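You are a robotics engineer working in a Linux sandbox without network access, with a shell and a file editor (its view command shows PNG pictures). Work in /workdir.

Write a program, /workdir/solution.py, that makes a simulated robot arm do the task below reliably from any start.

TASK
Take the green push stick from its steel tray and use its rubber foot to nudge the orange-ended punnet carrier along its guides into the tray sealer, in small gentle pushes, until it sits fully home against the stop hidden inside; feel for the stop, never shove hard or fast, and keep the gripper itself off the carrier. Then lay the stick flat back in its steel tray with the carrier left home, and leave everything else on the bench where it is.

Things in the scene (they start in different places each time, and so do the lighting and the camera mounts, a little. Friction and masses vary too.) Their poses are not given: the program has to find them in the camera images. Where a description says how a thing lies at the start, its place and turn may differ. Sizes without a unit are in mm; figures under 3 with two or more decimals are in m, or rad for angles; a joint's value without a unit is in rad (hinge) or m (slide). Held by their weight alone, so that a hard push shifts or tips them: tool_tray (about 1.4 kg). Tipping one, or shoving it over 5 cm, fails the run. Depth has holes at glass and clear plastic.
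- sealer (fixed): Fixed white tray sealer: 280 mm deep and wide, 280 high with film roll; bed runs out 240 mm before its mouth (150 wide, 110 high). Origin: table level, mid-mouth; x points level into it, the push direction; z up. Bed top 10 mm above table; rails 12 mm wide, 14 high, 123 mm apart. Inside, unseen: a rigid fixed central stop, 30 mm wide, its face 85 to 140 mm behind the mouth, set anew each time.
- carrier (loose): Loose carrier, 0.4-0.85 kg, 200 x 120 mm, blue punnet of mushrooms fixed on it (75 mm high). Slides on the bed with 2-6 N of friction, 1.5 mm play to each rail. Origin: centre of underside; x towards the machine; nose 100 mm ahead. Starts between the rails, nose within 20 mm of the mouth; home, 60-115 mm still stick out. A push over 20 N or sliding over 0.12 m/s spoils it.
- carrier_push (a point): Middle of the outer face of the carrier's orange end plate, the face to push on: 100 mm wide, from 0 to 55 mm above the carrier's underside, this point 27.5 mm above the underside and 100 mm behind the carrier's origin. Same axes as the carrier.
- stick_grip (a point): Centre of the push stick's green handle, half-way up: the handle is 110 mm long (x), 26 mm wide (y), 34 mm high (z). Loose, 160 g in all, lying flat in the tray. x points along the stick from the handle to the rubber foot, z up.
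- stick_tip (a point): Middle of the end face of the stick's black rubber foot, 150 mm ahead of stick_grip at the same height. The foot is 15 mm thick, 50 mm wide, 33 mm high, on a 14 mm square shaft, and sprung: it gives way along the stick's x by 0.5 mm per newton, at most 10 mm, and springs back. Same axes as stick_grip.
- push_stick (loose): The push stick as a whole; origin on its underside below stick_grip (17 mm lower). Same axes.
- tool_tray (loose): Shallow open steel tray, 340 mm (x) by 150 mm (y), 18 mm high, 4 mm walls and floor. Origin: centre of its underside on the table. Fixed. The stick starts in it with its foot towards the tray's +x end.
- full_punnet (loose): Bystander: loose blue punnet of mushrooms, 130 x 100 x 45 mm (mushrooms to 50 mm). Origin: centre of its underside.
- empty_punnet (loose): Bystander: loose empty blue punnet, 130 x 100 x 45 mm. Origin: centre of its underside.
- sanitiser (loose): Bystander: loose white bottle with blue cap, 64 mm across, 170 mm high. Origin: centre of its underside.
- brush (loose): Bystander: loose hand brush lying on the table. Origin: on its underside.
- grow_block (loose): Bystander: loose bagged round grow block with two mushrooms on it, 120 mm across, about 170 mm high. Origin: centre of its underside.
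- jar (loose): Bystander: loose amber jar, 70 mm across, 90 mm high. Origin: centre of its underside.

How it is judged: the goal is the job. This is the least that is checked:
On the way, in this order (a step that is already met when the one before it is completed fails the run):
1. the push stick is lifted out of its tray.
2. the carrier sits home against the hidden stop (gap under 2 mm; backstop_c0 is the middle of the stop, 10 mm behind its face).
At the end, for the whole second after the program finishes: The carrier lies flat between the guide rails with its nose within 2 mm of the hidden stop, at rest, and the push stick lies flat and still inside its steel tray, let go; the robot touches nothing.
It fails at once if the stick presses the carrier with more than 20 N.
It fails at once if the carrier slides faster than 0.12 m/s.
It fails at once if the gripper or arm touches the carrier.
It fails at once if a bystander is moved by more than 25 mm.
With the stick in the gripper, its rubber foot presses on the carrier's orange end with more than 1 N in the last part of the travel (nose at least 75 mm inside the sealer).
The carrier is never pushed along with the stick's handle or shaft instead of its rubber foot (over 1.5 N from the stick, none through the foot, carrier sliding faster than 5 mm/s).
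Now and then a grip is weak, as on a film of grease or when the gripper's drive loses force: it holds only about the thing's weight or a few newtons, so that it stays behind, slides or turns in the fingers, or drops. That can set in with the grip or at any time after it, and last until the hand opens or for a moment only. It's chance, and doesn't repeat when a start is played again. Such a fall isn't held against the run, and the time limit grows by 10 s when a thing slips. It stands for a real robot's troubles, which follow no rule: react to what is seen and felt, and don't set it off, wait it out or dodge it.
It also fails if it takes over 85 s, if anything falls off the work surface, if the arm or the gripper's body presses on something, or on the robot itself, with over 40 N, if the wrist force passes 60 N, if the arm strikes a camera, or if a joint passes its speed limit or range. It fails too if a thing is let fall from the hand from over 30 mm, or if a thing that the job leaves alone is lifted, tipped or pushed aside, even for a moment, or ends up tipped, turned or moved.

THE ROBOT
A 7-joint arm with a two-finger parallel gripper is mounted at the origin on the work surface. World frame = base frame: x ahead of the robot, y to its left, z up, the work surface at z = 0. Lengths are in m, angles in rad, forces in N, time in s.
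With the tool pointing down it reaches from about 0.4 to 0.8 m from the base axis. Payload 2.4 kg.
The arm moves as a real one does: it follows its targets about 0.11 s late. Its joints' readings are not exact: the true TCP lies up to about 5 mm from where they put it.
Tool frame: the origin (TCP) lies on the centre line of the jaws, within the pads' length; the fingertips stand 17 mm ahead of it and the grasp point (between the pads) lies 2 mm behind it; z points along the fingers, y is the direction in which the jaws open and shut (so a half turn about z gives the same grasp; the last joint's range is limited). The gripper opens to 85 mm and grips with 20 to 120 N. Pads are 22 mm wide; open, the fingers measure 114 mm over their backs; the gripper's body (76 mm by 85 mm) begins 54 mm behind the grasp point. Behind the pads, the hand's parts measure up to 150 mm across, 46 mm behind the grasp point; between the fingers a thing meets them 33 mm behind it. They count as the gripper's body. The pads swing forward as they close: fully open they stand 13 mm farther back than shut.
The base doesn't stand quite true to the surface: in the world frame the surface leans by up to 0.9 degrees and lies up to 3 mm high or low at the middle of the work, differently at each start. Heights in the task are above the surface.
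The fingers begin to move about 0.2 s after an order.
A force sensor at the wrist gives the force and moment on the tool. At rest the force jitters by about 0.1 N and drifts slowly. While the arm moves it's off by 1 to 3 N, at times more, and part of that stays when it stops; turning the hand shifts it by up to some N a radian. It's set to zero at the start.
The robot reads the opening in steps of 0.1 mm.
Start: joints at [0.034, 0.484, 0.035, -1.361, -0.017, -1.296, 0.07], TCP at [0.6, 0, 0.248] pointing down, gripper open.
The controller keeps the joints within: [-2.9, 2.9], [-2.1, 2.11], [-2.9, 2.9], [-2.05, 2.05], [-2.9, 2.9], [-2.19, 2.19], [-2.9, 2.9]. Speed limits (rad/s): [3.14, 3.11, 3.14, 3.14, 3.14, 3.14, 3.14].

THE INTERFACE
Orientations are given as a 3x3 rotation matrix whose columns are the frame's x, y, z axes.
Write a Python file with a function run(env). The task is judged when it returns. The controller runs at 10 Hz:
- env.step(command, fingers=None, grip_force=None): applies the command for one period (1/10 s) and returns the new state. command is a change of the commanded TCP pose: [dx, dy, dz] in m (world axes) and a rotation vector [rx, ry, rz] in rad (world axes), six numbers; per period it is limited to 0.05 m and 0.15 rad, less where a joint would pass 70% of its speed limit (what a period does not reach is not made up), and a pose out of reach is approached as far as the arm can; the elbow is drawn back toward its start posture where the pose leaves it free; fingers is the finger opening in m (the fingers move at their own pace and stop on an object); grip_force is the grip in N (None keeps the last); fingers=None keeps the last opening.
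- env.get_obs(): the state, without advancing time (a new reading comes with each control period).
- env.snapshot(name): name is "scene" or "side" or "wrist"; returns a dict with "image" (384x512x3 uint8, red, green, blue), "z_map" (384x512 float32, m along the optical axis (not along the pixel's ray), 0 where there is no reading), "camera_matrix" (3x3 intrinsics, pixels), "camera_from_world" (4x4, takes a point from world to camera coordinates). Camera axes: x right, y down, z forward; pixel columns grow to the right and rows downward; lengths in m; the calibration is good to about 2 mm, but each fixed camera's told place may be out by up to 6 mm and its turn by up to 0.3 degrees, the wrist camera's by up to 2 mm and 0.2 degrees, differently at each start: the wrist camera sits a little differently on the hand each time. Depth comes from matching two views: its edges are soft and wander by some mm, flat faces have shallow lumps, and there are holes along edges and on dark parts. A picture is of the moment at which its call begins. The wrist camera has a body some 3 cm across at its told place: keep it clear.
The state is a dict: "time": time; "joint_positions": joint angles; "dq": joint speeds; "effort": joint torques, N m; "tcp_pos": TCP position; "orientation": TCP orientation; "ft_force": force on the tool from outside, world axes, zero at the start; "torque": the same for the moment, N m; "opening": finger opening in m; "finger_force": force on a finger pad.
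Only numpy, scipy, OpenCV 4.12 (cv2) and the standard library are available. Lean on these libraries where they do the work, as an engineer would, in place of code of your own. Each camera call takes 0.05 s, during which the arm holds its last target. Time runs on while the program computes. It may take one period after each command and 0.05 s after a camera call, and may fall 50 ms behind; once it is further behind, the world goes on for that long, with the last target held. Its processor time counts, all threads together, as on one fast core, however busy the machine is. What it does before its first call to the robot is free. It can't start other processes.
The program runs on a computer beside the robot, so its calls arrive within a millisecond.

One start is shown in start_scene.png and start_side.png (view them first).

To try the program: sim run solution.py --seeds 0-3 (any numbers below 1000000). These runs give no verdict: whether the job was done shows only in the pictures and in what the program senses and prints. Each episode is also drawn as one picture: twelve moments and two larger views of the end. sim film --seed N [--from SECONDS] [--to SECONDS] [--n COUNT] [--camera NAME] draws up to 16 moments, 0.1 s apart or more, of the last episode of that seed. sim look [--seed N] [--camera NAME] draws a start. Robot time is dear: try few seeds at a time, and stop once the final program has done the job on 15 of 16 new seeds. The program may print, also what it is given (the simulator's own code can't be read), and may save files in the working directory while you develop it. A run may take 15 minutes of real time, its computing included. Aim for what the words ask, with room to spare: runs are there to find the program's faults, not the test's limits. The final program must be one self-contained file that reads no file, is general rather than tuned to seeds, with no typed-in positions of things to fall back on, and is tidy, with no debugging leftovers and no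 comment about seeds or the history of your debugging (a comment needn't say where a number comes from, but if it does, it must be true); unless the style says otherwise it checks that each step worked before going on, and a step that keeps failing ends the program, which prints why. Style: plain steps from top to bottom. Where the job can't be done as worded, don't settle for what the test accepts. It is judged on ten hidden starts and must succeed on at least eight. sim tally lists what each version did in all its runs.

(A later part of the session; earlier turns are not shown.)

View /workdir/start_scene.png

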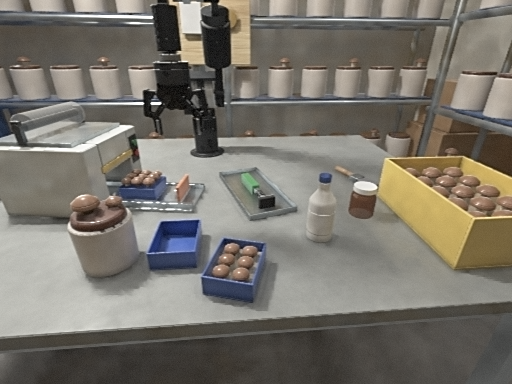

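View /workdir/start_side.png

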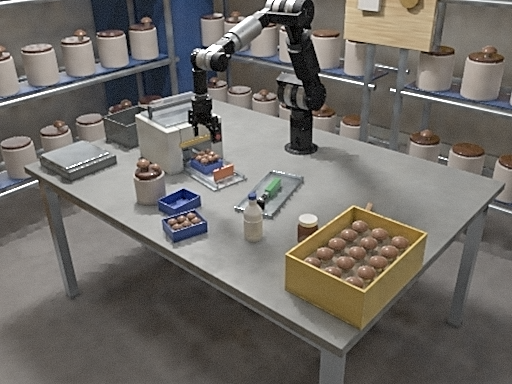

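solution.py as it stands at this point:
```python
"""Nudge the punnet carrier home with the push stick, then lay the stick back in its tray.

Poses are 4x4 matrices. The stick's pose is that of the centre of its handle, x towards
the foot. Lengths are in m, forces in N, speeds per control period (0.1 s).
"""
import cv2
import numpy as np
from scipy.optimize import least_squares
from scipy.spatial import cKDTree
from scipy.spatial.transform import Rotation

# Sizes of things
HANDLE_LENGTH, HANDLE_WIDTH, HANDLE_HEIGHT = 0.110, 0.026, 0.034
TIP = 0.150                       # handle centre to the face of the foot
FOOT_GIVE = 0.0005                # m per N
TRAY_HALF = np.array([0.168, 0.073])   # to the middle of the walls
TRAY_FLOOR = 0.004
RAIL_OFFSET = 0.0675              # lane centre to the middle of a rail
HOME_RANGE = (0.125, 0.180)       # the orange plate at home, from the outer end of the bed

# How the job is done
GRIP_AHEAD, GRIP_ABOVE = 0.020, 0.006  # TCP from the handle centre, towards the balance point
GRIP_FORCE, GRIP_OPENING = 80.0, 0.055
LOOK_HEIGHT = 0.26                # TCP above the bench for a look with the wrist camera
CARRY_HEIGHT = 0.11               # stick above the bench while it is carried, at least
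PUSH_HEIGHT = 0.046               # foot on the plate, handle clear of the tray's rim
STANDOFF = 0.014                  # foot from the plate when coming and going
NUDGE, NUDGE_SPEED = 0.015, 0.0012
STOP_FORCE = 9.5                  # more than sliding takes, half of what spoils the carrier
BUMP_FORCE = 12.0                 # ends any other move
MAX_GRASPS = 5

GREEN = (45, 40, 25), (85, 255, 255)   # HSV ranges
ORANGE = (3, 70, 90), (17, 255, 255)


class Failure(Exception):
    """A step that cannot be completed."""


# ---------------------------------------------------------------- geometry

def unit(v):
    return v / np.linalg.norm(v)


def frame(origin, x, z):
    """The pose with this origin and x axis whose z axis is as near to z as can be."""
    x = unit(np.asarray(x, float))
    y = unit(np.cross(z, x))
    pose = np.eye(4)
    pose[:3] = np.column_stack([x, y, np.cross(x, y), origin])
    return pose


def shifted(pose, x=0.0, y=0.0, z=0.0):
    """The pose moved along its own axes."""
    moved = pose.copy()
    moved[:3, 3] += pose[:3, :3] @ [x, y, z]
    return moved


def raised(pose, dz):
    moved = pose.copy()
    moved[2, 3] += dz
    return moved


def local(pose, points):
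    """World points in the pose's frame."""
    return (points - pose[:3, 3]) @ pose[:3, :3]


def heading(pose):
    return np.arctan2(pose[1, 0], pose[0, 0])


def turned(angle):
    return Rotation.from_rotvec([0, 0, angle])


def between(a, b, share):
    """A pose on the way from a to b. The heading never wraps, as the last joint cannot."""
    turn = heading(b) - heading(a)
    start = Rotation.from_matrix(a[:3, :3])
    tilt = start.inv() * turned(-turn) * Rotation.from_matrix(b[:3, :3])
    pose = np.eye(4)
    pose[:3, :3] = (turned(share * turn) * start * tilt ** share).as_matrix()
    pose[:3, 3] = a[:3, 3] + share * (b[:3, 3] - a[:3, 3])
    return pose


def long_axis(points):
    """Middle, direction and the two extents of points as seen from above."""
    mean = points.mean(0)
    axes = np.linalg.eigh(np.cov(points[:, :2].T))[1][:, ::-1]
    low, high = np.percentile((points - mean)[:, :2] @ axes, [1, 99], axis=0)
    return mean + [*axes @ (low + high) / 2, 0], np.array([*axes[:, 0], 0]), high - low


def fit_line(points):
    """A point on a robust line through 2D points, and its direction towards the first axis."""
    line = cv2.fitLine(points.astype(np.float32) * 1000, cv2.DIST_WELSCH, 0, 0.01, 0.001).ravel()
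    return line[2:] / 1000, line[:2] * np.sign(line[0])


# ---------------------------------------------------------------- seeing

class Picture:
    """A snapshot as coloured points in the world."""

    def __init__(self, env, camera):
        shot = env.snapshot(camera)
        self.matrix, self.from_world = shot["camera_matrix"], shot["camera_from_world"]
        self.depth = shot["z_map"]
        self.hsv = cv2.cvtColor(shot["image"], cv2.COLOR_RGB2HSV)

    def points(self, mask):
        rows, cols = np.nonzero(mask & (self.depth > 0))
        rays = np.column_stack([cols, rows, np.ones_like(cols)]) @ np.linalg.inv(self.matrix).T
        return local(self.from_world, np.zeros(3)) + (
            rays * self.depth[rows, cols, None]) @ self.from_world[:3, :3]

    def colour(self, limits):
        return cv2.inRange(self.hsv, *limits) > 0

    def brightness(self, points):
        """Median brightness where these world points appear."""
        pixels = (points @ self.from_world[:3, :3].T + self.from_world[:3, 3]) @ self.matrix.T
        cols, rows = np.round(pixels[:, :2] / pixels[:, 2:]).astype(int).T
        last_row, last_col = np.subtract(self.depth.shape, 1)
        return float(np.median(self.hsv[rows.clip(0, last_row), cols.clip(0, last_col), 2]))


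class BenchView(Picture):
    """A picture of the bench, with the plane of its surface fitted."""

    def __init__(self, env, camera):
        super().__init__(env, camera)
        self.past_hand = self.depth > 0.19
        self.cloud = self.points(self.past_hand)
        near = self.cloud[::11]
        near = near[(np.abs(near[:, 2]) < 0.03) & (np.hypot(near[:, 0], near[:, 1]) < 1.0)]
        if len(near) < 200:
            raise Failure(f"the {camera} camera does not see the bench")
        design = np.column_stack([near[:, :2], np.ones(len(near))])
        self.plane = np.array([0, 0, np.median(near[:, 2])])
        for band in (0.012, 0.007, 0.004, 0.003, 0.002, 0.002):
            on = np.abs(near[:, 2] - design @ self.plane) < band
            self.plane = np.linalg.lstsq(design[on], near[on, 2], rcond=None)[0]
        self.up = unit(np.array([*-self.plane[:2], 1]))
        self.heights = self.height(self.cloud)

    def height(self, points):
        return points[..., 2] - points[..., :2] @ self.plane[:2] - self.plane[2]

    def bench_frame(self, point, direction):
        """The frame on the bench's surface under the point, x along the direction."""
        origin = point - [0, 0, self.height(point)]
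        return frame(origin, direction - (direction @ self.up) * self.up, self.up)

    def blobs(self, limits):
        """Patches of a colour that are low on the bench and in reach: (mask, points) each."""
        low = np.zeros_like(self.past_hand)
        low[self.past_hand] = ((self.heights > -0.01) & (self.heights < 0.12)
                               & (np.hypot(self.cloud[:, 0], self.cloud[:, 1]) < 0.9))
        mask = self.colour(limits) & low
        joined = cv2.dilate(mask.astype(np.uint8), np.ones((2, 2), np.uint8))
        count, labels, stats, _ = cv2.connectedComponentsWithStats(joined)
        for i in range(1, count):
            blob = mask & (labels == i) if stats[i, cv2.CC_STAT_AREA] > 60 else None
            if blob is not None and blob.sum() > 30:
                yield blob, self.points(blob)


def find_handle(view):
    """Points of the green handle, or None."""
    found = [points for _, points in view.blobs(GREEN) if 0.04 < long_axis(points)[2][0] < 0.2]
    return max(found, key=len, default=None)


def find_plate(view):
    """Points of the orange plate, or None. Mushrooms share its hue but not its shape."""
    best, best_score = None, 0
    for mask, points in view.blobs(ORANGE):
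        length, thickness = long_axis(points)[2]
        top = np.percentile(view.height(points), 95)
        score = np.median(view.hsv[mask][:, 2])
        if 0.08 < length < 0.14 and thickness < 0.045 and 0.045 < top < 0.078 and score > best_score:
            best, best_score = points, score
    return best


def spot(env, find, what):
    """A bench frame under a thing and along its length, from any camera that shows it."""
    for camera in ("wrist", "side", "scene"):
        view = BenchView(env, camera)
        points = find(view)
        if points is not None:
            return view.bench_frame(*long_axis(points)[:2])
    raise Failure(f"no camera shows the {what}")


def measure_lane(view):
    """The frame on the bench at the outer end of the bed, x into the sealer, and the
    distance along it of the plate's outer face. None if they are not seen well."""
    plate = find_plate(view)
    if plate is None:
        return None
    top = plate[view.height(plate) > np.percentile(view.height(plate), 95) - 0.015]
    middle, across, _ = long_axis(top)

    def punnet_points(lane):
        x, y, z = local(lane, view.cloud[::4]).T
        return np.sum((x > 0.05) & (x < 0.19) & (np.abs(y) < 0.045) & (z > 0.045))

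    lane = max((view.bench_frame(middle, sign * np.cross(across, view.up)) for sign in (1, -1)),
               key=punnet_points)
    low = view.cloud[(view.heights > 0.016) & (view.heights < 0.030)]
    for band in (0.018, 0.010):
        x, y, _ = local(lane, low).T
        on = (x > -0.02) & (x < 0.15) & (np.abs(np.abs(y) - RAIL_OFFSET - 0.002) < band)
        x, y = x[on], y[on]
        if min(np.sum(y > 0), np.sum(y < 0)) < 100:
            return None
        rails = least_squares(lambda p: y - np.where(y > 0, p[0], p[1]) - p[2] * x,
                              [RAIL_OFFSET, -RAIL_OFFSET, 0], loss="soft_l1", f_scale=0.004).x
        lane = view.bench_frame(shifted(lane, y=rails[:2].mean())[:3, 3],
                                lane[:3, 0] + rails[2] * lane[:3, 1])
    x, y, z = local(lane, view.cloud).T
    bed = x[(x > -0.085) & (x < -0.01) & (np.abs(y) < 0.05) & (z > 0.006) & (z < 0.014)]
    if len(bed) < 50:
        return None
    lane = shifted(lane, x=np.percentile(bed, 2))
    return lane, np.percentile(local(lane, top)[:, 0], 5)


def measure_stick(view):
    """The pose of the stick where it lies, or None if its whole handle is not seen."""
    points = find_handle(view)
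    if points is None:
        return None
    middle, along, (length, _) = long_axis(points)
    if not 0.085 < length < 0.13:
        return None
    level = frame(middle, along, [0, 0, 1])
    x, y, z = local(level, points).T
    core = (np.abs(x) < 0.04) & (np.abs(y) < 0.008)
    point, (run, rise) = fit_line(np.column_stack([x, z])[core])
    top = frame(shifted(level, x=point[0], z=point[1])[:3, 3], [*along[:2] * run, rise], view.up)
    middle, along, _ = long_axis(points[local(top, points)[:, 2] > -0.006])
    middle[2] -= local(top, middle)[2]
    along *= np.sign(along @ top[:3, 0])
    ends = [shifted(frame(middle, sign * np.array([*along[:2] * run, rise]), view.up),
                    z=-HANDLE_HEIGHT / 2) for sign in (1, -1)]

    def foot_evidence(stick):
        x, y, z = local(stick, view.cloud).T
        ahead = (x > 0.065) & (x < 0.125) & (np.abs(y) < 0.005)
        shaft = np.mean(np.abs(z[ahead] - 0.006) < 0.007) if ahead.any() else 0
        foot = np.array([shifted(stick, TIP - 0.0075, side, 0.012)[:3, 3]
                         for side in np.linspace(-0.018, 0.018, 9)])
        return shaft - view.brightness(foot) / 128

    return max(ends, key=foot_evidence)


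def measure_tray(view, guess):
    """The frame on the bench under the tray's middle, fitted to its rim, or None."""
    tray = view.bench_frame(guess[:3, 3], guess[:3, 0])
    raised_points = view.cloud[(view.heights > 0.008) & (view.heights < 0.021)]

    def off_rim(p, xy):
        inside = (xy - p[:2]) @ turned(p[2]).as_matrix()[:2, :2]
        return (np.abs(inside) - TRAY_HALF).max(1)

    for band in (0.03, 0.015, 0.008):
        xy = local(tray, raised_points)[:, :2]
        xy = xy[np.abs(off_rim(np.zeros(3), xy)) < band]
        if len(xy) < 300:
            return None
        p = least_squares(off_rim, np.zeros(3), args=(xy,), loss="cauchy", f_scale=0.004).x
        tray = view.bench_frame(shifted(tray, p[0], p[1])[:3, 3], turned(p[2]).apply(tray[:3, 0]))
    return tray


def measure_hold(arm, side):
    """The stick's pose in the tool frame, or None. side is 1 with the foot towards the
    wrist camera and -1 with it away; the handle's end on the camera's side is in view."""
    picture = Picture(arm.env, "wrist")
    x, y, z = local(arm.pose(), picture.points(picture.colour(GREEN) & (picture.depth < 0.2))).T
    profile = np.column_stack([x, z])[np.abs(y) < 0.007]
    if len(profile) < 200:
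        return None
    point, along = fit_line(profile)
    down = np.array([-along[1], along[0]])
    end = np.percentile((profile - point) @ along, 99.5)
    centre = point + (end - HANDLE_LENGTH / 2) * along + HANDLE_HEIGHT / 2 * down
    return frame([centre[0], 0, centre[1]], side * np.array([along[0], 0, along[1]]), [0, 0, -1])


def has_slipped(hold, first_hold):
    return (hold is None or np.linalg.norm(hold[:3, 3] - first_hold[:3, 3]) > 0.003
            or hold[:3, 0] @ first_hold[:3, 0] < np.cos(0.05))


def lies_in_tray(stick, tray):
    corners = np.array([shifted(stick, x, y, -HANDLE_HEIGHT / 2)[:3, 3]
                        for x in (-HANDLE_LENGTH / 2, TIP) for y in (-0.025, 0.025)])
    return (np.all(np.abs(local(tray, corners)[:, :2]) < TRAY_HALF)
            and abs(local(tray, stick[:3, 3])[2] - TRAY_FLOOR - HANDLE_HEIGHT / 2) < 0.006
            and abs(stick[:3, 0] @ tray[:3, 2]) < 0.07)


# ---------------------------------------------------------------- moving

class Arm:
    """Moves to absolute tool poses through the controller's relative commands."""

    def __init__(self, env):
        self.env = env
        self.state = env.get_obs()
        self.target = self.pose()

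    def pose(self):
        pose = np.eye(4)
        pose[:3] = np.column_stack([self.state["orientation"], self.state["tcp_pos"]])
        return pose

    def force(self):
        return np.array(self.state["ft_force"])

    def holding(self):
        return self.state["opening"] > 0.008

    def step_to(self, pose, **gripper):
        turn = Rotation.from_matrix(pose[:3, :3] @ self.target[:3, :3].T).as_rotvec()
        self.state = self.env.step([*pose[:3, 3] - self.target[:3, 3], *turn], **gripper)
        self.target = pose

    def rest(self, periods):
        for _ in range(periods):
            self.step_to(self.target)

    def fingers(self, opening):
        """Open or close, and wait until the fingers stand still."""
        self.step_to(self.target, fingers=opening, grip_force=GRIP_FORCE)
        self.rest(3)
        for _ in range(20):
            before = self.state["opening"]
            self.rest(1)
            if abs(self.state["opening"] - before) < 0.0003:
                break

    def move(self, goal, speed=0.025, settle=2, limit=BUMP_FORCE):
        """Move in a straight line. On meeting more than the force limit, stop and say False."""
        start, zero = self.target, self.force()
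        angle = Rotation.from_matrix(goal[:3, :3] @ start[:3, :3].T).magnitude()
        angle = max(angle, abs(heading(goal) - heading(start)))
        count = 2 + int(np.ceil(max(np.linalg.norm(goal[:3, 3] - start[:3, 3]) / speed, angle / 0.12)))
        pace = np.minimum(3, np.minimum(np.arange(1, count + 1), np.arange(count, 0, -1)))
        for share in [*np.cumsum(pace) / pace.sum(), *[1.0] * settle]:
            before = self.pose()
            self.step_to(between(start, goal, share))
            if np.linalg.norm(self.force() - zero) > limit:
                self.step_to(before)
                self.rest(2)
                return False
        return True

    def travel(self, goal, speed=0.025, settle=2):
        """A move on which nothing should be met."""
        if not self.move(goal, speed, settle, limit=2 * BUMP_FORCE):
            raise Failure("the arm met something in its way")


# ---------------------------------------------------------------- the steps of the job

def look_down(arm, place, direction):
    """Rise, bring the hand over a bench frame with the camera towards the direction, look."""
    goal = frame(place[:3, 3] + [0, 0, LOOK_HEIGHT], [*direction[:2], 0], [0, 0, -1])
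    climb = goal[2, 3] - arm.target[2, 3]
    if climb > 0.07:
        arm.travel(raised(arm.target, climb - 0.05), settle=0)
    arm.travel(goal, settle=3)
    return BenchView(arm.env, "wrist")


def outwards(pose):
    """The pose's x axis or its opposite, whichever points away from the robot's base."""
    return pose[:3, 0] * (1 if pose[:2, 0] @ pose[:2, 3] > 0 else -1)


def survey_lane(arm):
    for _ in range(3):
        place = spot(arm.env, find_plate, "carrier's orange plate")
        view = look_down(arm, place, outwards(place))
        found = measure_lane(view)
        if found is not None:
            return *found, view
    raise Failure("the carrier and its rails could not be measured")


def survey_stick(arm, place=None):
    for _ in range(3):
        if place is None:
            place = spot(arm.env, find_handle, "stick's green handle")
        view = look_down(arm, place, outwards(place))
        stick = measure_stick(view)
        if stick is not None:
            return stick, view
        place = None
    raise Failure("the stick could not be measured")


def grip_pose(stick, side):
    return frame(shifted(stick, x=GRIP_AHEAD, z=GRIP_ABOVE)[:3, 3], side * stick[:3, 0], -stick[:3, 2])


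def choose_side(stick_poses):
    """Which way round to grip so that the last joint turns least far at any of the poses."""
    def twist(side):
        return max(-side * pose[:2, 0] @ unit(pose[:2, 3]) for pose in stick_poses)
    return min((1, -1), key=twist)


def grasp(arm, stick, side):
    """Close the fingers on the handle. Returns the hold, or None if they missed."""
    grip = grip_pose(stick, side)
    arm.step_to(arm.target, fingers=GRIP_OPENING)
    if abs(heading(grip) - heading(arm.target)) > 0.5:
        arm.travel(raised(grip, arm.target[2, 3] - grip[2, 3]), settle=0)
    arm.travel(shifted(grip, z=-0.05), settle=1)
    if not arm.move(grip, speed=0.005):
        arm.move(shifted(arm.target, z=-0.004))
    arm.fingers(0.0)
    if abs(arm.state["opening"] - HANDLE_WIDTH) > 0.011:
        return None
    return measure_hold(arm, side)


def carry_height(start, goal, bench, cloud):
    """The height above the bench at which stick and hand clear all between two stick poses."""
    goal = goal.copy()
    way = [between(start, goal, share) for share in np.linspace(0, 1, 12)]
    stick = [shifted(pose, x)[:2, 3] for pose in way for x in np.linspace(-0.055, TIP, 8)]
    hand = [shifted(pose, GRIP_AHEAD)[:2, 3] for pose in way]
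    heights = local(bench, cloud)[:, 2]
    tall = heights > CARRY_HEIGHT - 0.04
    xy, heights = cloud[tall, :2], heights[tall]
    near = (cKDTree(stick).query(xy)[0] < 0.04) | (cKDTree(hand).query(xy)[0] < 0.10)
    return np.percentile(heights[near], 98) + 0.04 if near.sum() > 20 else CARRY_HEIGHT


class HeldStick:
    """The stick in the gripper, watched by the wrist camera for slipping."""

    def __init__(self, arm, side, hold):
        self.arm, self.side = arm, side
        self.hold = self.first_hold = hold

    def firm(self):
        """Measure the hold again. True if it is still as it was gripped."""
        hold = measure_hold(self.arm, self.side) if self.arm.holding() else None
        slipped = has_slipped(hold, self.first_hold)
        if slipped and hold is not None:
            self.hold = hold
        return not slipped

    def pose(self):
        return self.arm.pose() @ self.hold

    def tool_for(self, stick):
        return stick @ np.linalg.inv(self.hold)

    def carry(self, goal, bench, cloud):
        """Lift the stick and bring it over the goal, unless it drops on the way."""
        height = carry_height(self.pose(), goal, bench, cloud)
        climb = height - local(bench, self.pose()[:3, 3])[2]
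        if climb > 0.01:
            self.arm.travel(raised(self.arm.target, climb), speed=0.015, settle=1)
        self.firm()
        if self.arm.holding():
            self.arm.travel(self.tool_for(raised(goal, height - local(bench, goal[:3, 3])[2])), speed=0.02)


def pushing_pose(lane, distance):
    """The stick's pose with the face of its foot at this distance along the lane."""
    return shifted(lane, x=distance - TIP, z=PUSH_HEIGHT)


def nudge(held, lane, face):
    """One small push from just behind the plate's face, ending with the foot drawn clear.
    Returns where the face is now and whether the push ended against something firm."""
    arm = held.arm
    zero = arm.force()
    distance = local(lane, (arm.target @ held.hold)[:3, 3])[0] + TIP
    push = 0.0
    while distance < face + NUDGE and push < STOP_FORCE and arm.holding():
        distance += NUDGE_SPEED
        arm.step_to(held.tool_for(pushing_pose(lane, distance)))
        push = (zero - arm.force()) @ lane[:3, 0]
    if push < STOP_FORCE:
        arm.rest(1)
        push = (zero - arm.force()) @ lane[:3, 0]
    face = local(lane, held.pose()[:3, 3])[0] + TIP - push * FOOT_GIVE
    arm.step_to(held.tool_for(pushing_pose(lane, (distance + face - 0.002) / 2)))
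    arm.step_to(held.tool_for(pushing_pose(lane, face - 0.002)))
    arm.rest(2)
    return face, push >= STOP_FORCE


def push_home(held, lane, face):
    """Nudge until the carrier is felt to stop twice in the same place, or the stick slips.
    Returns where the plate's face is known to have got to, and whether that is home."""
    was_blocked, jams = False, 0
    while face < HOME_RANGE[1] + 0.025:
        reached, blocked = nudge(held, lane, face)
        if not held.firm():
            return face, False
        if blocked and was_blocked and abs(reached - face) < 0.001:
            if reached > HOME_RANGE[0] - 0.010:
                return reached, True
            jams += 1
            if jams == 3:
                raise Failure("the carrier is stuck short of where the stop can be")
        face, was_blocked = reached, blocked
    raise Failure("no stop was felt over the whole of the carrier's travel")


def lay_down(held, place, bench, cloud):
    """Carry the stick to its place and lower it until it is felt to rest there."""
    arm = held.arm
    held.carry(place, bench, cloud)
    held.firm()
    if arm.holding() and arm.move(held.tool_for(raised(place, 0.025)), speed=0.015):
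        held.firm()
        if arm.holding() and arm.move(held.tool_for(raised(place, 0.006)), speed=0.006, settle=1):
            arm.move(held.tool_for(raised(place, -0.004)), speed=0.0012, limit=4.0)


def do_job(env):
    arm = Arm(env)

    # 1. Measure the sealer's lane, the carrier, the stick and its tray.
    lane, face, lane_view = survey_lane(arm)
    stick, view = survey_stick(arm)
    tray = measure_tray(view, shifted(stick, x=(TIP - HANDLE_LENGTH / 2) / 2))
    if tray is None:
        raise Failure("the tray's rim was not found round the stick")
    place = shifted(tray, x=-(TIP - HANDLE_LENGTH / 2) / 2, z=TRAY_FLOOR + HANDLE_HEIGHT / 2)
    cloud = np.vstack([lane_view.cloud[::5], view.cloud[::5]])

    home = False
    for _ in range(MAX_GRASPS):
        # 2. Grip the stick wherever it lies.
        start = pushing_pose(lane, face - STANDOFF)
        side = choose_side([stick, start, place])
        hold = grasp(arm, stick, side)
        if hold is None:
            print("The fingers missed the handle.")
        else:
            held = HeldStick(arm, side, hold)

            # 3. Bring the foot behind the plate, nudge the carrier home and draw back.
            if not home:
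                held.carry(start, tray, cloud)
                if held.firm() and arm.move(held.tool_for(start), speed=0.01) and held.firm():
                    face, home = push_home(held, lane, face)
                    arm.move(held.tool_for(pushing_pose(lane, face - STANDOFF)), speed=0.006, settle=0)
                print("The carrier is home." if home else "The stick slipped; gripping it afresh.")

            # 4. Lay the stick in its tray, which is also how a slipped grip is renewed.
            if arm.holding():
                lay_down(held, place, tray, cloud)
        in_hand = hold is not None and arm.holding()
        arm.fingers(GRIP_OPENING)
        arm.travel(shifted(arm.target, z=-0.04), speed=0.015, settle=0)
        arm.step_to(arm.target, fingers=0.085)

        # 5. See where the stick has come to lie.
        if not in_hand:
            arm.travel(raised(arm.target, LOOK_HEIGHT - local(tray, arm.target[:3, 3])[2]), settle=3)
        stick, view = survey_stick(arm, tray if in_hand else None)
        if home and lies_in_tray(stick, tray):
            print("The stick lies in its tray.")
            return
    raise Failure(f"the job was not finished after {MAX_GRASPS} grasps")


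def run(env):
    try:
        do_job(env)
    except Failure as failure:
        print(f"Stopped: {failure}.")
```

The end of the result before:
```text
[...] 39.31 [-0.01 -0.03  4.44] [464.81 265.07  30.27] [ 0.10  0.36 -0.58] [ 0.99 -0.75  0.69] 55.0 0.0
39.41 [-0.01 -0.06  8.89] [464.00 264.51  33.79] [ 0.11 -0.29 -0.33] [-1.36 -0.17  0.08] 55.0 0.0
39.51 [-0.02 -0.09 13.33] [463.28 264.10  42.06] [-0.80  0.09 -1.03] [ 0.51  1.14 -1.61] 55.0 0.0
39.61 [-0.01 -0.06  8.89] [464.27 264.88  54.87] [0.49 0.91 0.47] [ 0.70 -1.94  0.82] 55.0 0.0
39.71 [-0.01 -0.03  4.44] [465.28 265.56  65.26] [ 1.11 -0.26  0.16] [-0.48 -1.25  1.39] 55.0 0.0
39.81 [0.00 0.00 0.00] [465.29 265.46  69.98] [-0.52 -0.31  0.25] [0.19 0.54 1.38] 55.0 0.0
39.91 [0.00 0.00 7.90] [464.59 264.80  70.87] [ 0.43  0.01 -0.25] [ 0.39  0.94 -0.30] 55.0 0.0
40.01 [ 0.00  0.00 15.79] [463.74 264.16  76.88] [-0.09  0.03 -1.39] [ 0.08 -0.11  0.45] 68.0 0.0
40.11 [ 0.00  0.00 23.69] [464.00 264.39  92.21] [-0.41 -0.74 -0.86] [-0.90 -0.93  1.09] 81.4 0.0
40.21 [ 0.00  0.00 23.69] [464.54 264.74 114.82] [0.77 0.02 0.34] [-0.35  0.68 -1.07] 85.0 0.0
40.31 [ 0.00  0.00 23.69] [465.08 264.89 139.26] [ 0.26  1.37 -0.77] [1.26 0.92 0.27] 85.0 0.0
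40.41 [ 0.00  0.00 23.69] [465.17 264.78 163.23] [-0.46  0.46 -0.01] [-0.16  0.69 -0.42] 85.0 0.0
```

```bash
cd /workdir; cat > ed.py <<'E'
s=open('solution.py').read()
def R(a,b):
    global s
    assert s.count(a)==1,a
    s=s.replace(a,b)
R("GRIP_AHEAD, GRIP_ABOVE = 0.020, 0.006  # TCP from the handle centre, towards the balance point",
  "GRIP_AHEAD, GRIP_ABOVE = 0.029, 0.005  # TCP from the handle centre, near the balance point")
R("NUDGE, NUDGE_SPEED = 0.015, 0.0012","NUDGE, NUDGE_SPEED = 0.015, 0.0015\nFEEL_SPEED = 0.0015               # where the hand may meet something stiff")
R("""    x, y, z = local(arm.pose(), picture.points(picture.colour(GREEN) & (picture.depth < 0.2))).T
""","""    picture.from_world = arm.camera_from_tool      # so that points come out in the tool frame
    x, y, z = picture.points(picture.colour(GREEN) & (picture.depth < 0.2)).T
""")
R("""        self.target = self.pose()
""","""        self.target = self.pose()
        self.camera_from_tool = env.snapshot("wrist")["camera_from_world"] @ self.pose()
""")
R("""    arm.travel(shifted(grip, z=-0.05), settle=1)
    if not arm.move(grip, speed=0.005):
""","""    arm.travel(shifted(grip, z=-0.06), settle=0)
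    if not (arm.move(shifted(grip, z=-0.02), speed=0.008, settle=1)
            and arm.move(grip, speed=FEEL_SPEED, limit=6.0)):
""")
R("""    goal = goal.copy()
""","")
R("""    near = (cKDTree(stick).query(xy)[0] < 0.04) | (cKDTree(hand).query(xy)[0] < 0.10)
    return np.percentile(heights[near], 98) + 0.04 if near.sum() > 20 else CARRY_HEIGHT
""","""    needed = np.concatenate([heights[cKDTree(stick).query(xy)[0] < 0.04] + 0.04,
                             heights[cKDTree(hand).query(xy)[0] < 0.095] - 0.02])
    return max(CARRY_HEIGHT, np.percentile(needed, 98)) if len(needed) > 20 else CARRY_HEIGHT
""")
R("""        self.hold = self.first_hold = hold
""","""        self.hold = self.first_hold = hold
        self.seen = True
""")
R("""        slipped = has_slipped(hold, self.first_hold)
        if slipped and hold is not None:
""","""        self.seen = hold is not None
        slipped = has_slipped(hold, self.first_hold)
        if slipped and self.seen:
""")
a=s.index("def nudge(");b=s.index("def push_home")
s=s[:a]+'''def nudge(held, lane, face):
    """One small push from just behind the plate's face, ending with the foot drawn clear.
    Returns where the face is now and whether it met something firm; None if the stick slips."""
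    arm = held.arm
    zero = arm.force()
    distance = local(lane, (arm.target @ held.hold)[:3, 3])[0] + TIP

    def felt():
        push = (zero - arm.force()) @ lane[:3, 0]
        return local(lane, held.pose()[:3, 3])[0] + TIP - push * FOOT_GIVE, push >= STOP_FORCE

    for period in range(1, 40):
        distance += NUDGE_SPEED
        arm.step_to(held.tool_for(pushing_pose(lane, distance)))
        reached, blocked = felt()
        if blocked or reached > face + NUDGE - NUDGE_SPEED:
            break
        if period % 5 == 0 and not held.firm():
            return None
    if not blocked:
        arm.rest(1)
        reached, blocked = felt()
    clear = reached - 0.002
    arm.step_to(held.tool_for(pushing_pose(lane, (distance + clear) / 2)))
    arm.step_to(held.tool_for(pushing_pose(lane, clear)))
    arm.rest(2)
    return (reached, blocked) if held.firm() else None


'''+s[b:]
R("""        reached, blocked = nudge(held, lane, face)
        if not held.firm():
            return face, False
""","""        result = nudge(held, lane, face)
        if result is None:
            return face, False
        reached, blocked = result
""")
a=s.index("    held.firm()\n    if arm.holding() and arm.move(held.tool_for(raised(place, 0.025))");b=s.index("def do_job")
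s=s[:a]+'''    for height, speed in ((0.03, 0.012), (0.005, 0.005), (-0.004, 0.001)):
        held.firm()
        speed = speed if held.seen else FEEL_SPEED
        if not arm.holding() or not arm.move(held.tool_for(raised(place, height)), speed, 1, limit=5.0):
            break


'''+s[b:]
open('solution.py','w').write(s)
E
python3 ed.py; cat > mk.sh <<'E'
(cat solution.py; echo "VERB=$1"; cat harness.txt; cat $2 /dev/null) > dev.py
E
sh mk.sh 0; rm d/r*; sim run dev.py --seeds 1-6
```

```text
seed 1: ran (38.6 s)
  peaks (forces smoothed over 0.04 s; joint_speed as a share of its limit): {'wrist_N': 12.03, 'joint_speed': 0.21}
  printed:
    0.9 measure_lane [0.5611 0.1113 0.0001] yaw -79.6 pitch -0.2 face 0.0428
    3.1 measure_stick [0.3273 0.3961 0.0235] yaw -4.5 pitch -1.2
    3.1 measure_tray [0.3781 0.3979 0.0022] yaw -1.3 pitch -0.9
    3.1 choose_side 1
    7.5 grasp [-0.03    0.      0.0064] yaw 0.0 pitch 0.7
    7.5 carry_height 0.11
    26.8 push_home (np.float64(0.14554046978073684), True)
    The carrier is home.
    27.4 carry_height 0.17789502802460275
    37.2 measure_stick [0.3326 0.4008 0.0236] yaw -1.9 pitch -0.7
    The stick lies in its tray.
seed 2: ran (41.65 s)
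  peaks (forces smoothed over 0.04 s; joint_speed as a share of its limit): {'wrist_N': 11.42, 'joint_speed': 0.27}
  printed:
    1.0 measure_lane [ 0.5505 -0.0169 -0.0059] yaw -101.2 pitch -0.5 face 0.0319
    3.0 measure_stick [0.4046 0.2728 0.0181] yaw 0.8 pitch 0.0
    3.0 measure_tray [ 0.4166  0.2683 -0.0029] yaw 4.6 pitch -0.0
    3.0 choose_side 1
    7.2 grasp [-0.0284  0.      0.0047] yaw 0.0 pitch 0.8
    7.2 carry_height 0.11
    29.8 push_home (np.float64(0.15890812911774244), True)
    The carrier is home.
    30.3 carry_height 0.19948699925763266
    40.3 measure_stick [0.3697 0.2648 0.018 ] yaw 4.5 pitch 0.3
    The stick lies in its tray.
seed 3: ran (36.6 s, 0.05 s of it while the program computed)
  peaks (forces smoothed over 0.04 s; joint_speed as a share of its limit): {'wrist_N': 10.57, 'joint_speed': 0.25}
  printed:
    1.0 measure_lane [ 0.5385  0.0973 -0.0037] yaw -88.6 pitch -0.3 face 0.0493
    3.1 measure_stick [0.3931 0.393  0.0161] yaw 12.9 pitch 0.9
    3.1 measure_tray [ 0.4387  0.4014 -0.0041] yaw 15.8 pitch 0.6
    3.1 choose_side 1
    7.5 grasp [-0.0298  0.      0.0065] yaw 0.0 pitch 1.3
    7.5 carry_height 0.11
    24.6 push_home (np.float64(0.13266517565933775), True)
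    The carrier is home.
    25.2 carry_height 0.20483426078003264
    35.2 measure_stick [0.3941 0.3902 0.0162] yaw 15.8 pitch 0.4
    The stick lies in its tray.
seed 4: ran (39.7 s)
  peaks (forces smoothed over 0.04 s; joint_speed as a share of its limit): {'wrist_N': 13.22, 'joint_speed': 0.43}
  printed:
    0.8 measure_lane [ 0.5953  0.0482 -0.0002] yaw -101.5 pitch 0.2 face 0.0549
    2.7 measure_stick [0.5136 0.3005 0.0206] yaw 179.9 pitch 0.9
    2.7 measure_tray [0.4655 0.2849 0.0006] yaw 175.8 pitch 0.8
    2.7 choose_side -1
    7.0 grasp [0.0268 0.     0.0061] yaw -180.0 pitch -0.0
    7.0 carry_height 0.2241101264035633
    28.0 push_home (np.float64(0.15784731242887573), True)
    The carrier is home.
    28.6 carry_height 0.20353373151519977
    38.4 measure_stick [0.5148 0.2816 0.0205] yaw 176.0 pitch 0.8
    The stick lies in its tray.
seed 5: ran (39.4 s)
  peaks (forces smoothed over 0.04 s; joint_speed as a share of its limit): {'wrist_N': 11.81, 'joint_speed': 0.28}
  printed:
    0.9 measure_lane [ 0.5858  0.0746 -0.0067] yaw -96.3 pitch -0.7 face 0.0224
    2.7 measure_stick [0.437  0.3223 0.018 ] yaw 21.1 pitch -0.2
    2.7 measure_tray [ 0.4488  0.3346 -0.0031] yaw 11.8 pitch -0.1
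    2.7 choose_side 1
    7.0 grasp [-0.0301  0.      0.0052] yaw 0.0 pitch 0.9
    7.0 carry_height 0.11
    28.0 push_home (np.float64(0.13124855084542042), True)
    The carrier is home.
    28.4 carry_height 0.18273885253598424
    38.0 measure_stick [0.4032 0.3249 0.018 ] yaw 11.7 pitch -0.1
    The stick lies in its tray.
seed 6: stopped at 88.75 s: the program stopped with an error, or used up its computing time (88.75 s)
  peaks (forces smoothed over 0.04 s; joint_speed as a share of its limit): {'wrist_N': 13.3, 'joint_speed': 0.57}
  printed:
    Traceback (most recent call last):
      File "/workdir/dev.py", line 648, in run
        finally: pickle.dump((_w.log,_w.shots),open('d/r%d.pkl'%int(_t.time()*1000),'wb'))
                 ~~~~~~~~~~~^^^^^^^^^^^^^^^^^^^^^^^^^^^^^^^^^^^^^^^^^^^^^^^^^^^^^^^^^^^^^^
    OSError: [Errno 27] File too large
    0.8 measure_lane [0.5828 0.0793 0.0014] yaw -93.8 pitch -0.2 face 0.0471
    2.8 measure_stick [0.3954 0.3192 0.0251] yaw 8.7 pitch -0.8
    2.8 measure_tray [0.4488 0.3377 0.0035] yaw 10.1 pitch -0.9
    2.8 choose_side 1
    8.2 grasp [-0.0297  0.      0.0002] yaw 0.0 pitch 7.3
    8.2 carry_height 0.11
    9.2 SLIP None open 0.0 ff 0.0
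    9.2 SLIP None open 0.0 ff 0.0
    The stick slipped; gripping it afresh.
    12.2 measure_stick [0.396  0.3191 0.0251] yaw 9.3 pitch -0.7
    12.2 choose_side 1
    16.6 grasp [-0.0301  0.      0.0007] yaw 0.0 pitch 7.1
    16.6 carry_height 0.11
    19.6 SLIP [-0.0291  0.      0.0059] yaw 0.0 pitch 0.9 open 0.02472 ff 79.0932834148407
    The stick slipped; gripping it afresh.
    19.6 carry_height 0.2306434200438397
    20.9 SLIP [-0.029   0.      0.0059] yaw 0.0 pitch 0.8 open 0.02472 ff 79.1284990310669
    22.9 SLIP [-0.0297  0.      0.0036] yaw 0.0 pitch 3.7 open 0.02472 ff 79.27571654319763
    24.9 SLIP [-0.0293  0.     -0.0124] yaw 0.0 pitch 22.4 open 0.02472 ff 79.17016983032227
    28.6 measure_stick [0.4051 0.3293 0.025 ] yaw 10.2 pitch -1.2
    28.6 choose_side 1
    33.0 grasp [-0.0316  0.     -0.0039] yaw 0.0 pitch 11.9
    33.0 carry_height 0.11
    33.9 SLIP None open 0.0 ff 0.0
    33.9 SLIP None open 0.0 ff 0.0
    The stick slipped; gripping it afresh.
    37.0 measure_stick [0.4024 0.3291 0.025 ] yaw 10.4 pitch -0.8
    37.0 choose_side 1
    41.3 grasp [-0.0301  0.     -0.0003] yaw 0.0 pitch 8.4
    41.3 carry_height 0.11
    44.3 SLIP [-0.0292  0.      0.006 ] yaw 0.0 pitch 0.7 open 0.024617 ff 79.6514618396759
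    The stick slipped; gripping it afresh.
    44.3 carry_height 0.2306434200438397
    45.5 SLIP [-0.0291  0.      0.006 ] yaw 0.0 pitch 0.8 open 0.024617 ff 79.68693494796753
    47.6 SLIP [-0.03    0.      0.0032] yaw 0.0 pitch 4.2 open 0.024617 ff 79.80921506881714
    49.5 SLIP [-0.0111  0.     -0.0449] yaw 0.0 pitch 66.4 open 0.024617 ff 79.7174870967865
    53.1 measure_stick [0.4081 0.3283 0.0249] yaw 9.7 pitch -0.8
    53.1 choose_side 1
    57.4 grasp [-0.0297  0.     -0.0038] yaw 0.0 pitch 7.2
    57.4 carry_height 0.11
    80.0 push_home (np.float64(0.17985229708118808), True)
    The carrier is home.
    80.5 carry_height 0.15393332866245113
    85.0 SLIP [-0.03   0.    -0.007] yaw 0.0 pitch 11.0 open 0.024926 ff 78.75708103179932
    88.7 measure_stick [0.4053 0.3303 0.0251] yaw 9.8 pitch -0.7
    The stick lies in its tray.
seed 1 drawn, picture: /workdir/pics/film_10_1.png
seed 2 drawn, picture: /workdir/pics/film_10_2.png
seed 3 drawn, picture: /workdir/pics/film_10_3.png
seed 4 drawn, picture: /workdir/pics/film_10_4.png
seed 5 drawn, picture: /workdir/pics/film_10_5.png
seed 6 drawn, picture: /workdir/pics/film_10_6.png
6 run
```

```bash
cd /workdir; ls -la d; sim film --seed 6 --from 7.5 --to 25 --n 16 --camera wrist
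```

```text
total 355768
drwxr-xr-x 2 agent agent     4096 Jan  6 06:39 .
drwxr-xr-x 4 agent agent     4096 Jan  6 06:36 ..
-rw-r--r-- 1 agent agent  9640776 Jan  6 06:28 p1799216899053.pkl
-rw-r--r-- 1 agent agent  9640776 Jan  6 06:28 p1799216911056.pkl
-rw-r--r-- 1 agent agent  9640776 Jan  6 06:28 p1799216912077.pkl
-rw-r--r-- 1 agent agent 48403297 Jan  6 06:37 r1799217443071.pkl
-rw-r--r-- 1 agent agent 52545710 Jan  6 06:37 r1799217448052.pkl
-rw-r--r-- 1 agent agent 52552915 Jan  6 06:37 r1799217448521.pkl
-rw-r--r-- 1 agent agent 59447330 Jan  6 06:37 r1799217456265.pkl
-rw-r--r-- 1 agent agent 55303607 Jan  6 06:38 r1799217494460.pkl
-rw-r--r-- 1 agent agent 67108864 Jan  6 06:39 r1799217584192.pkl
picture: /workdir/pics/part_0_6.png
```

View /workdir/pics/part_0_6.png

```bash
cd /workdir; cat > off.py <<'E'
import pickle,glob,cv2,numpy as np
from solution import *
np.set_printoptions(precision=4,suppress=True,linewidth=200)
class E:
    def __init__(s,r): s.r=r
    def snapshot(s,n): return s.r
def load(i): return pickle.load(open(sorted(glob.glob('d/r*.pkl'))[i],'rb'))
E
cat > t.py <<'E'
from off import *
ims=[]
for i in range(5):
    log,sh=load(i)
    im=np.zeros((500,500,3),'u1')
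    for k in (2,4):
        v=BenchView(E(sh[k][1]),'w'); c=v.cloud; h=v.heights
        o=np.argsort(h);c=c[o];h=h[o]
        u=((0.55-c[:,1])*600).astype(int);w=((0.9-c[:,0])*600).astype(int);ok=(u>=0)&(u<500)&(w>=0)&(w<500)&(h>0.008)
        col=cv2.applyColorMap(np.clip(h/.2*255,0,255).astype('u1')[:,None],cv2.COLORMAP_TURBO)[:,0]
        im[w[ok],u[ok]]=col[ok]
    for c,o in log:
        p=o['tcp_pos']; im[int((0.9-p[0])*600),int((0.55-p[1])*600)]=255
    ims.append(im)
ims.append(im*0)
cv2.imwrite('m.png',np.vstack([np.hstack(ims[:3]),np.hstack(ims[3:])]))
E
python3 t.py
```

View /workdir/m.png

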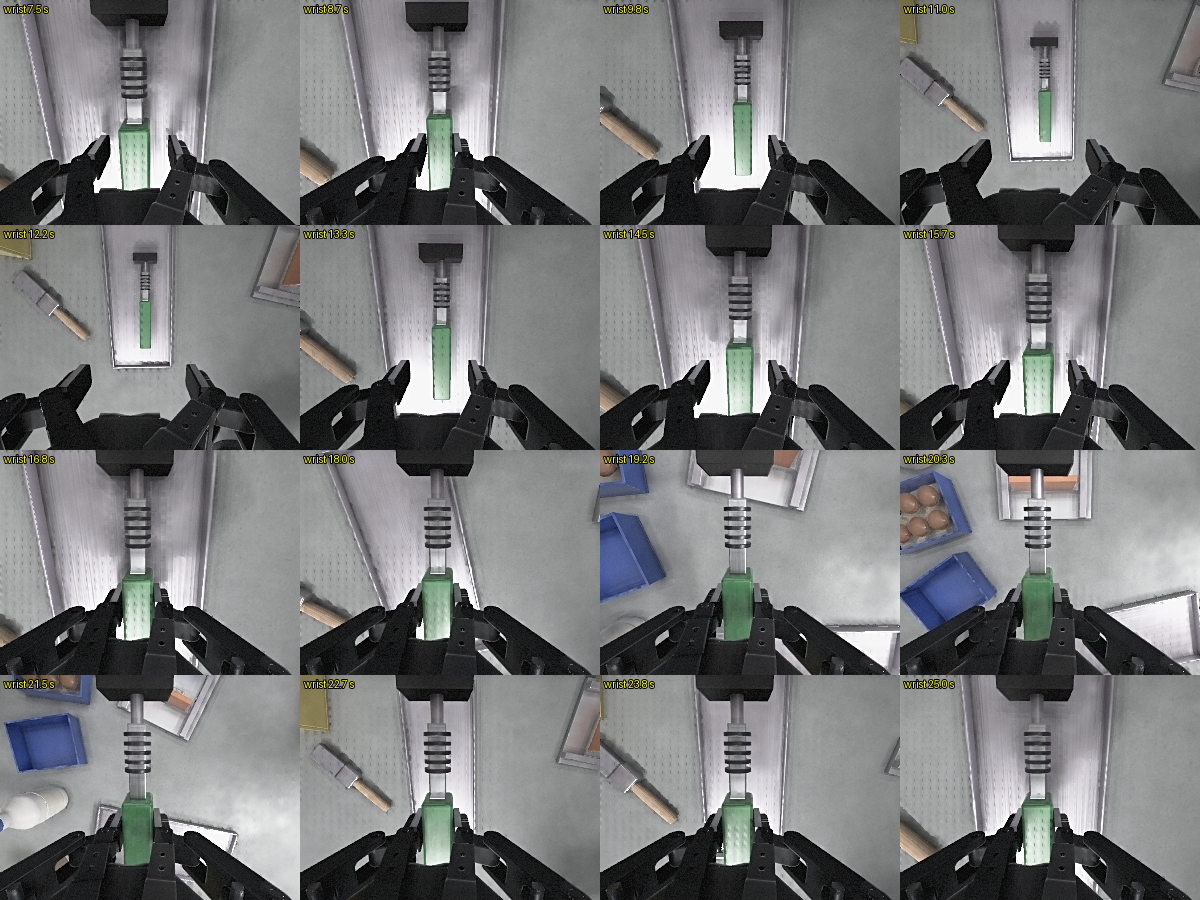

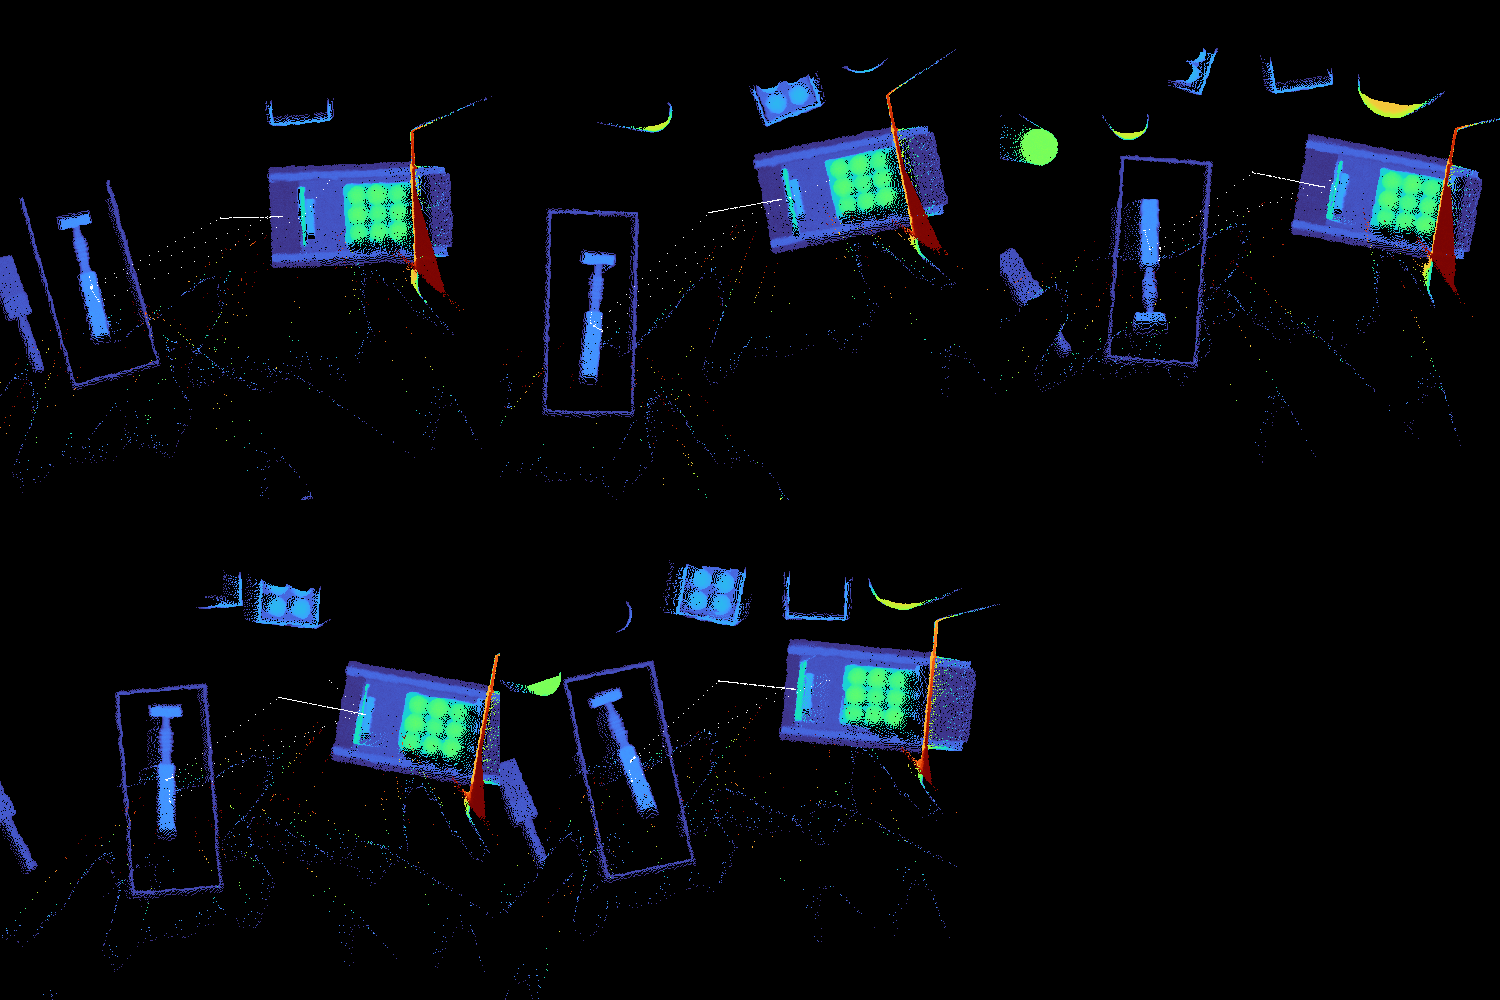

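```bash
cd /workdir; python3 - <<'E'
s=open('harness.txt').read()
s=s.replace("    finally: pickle.dump((_w.log,_w.shots),open('d/r%d.pkl'%int(_t.time()*1000),'wb'))",
"""    finally:
        sh=_w.shots
        if len(sh)>42: sh=sh[:21]+sh[-21:]
        n='d/r%d.pkl'%int(_t.time()*1000); print(n); pickle.dump((_w.log,sh),open(n,'wb'))""")
open('harness.txt','w').write(s)
E
cat > stop.txt <<'E'
def INJECT(s,f,g):
    if s.o['time']>12: raise Failure('probe end')
    return f,g
E
sh mk.sh 1 stop.txt; rm d/r1799217584192.pkl; sim run dev.py --seeds 6; cat > t.py <<'E'
from off import *
log,sh=load(-1)
cam=sh[0][1]['camera_from_world']@np.vstack([np.c_[sh[0][2]['orientation'],sh[0][2]['tcp_pos']],[0,0,0,1]])
rows=[]
for n,r,o in sh[5:8]:
    p=Picture(E(r),'w');p.from_world=cam
    g=p.colour(GREEN)
    P=p.points(g&(p.depth<.2))
    pl=np.zeros((384,512,3),'u1')
    Q=p.points(p.depth<.2);Q=Q[abs(Q[:,1])<.007]
    for A,c in((Q,(0,0,255)),(P[abs(P[:,1])<.007],(0,255,0))):
        pl[np.clip((A[:,2]*2500+190).astype(int),0,383),np.clip((A[:,0]*2500+150).astype(int),0,511)]=c
    d=cv2.applyColorMap(np.clip((p.depth-.08)/.12*255,0,255).astype('u1'),cv2.COLORMAP_TURBO);d[p.depth==0]=0
    rows.append(np.hstack([r['image'][...,::-1],d,pl]))
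    print(p.hsv[220:320:10,230].tolist())
cv2.imwrite('m.png',np.vstack(rows))
E
python3 t.py
```

View /workdir/m.png

```text
seed 6: ran (13.4 s)
  peaks (forces smoothed over 0.04 s; joint_speed as a share of its limit): {'wrist_N': 6.11, 'joint_speed': 0.34}
  printed:
    0.8 measure_lane [0.5828 0.0793 0.0014] yaw -93.8 pitch -0.2 face 0.0471
    2.8 measure_stick [0.3954 0.3192 0.0251] yaw 8.7 pitch -0.8
    2.8 measure_tray [0.4488 0.3377 0.0035] yaw 10.1 pitch -0.9
    2.8 choose_side 1
    8.2 measure_hold [-0.0297  0.      0.0002] yaw 0.0 pitch 7.3
    8.2 carry_height 0.11
    9.2 measure_hold [-0.0294  0.      0.0015] yaw 0.0 pitch 5.9
    11.2 measure_hold [-0.0286  0.      0.0057] yaw 0.0 pitch 0.7
    The stick slipped; gripping it afresh.
    11.2 carry_height 0.2306434200438397
    Stopped: probe end.
    d/r1799217656752.pkl
seed 6 drawn, picture: /workdir/pics/film_11_6.png
1 run
[[65, 74, 144], [66, 50, 190], [65, 45, 183], [65, 38, 187], [65, 27, 214], [65, 20, 215], [66, 17, 212], [66, 12, 220], [64, 8, 238], [64, 8, 236]]
[[65, 74, 138], [65, 54, 170], [65, 47, 170], [65, 42, 170], [66, 34, 189], [65, 29, 194], [65, 22, 195], [64, 17, 207], [66, 11, 230], [67, 10, 232]]
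[[65, 79, 161], [66, 91, 152], [66, 83, 148], [66, 74, 127], [65, 71, 119], [66, 69, 114], [65, 72, 117], [66, 73, 123], [66, 80, 115], [66, 81, 117]]
```

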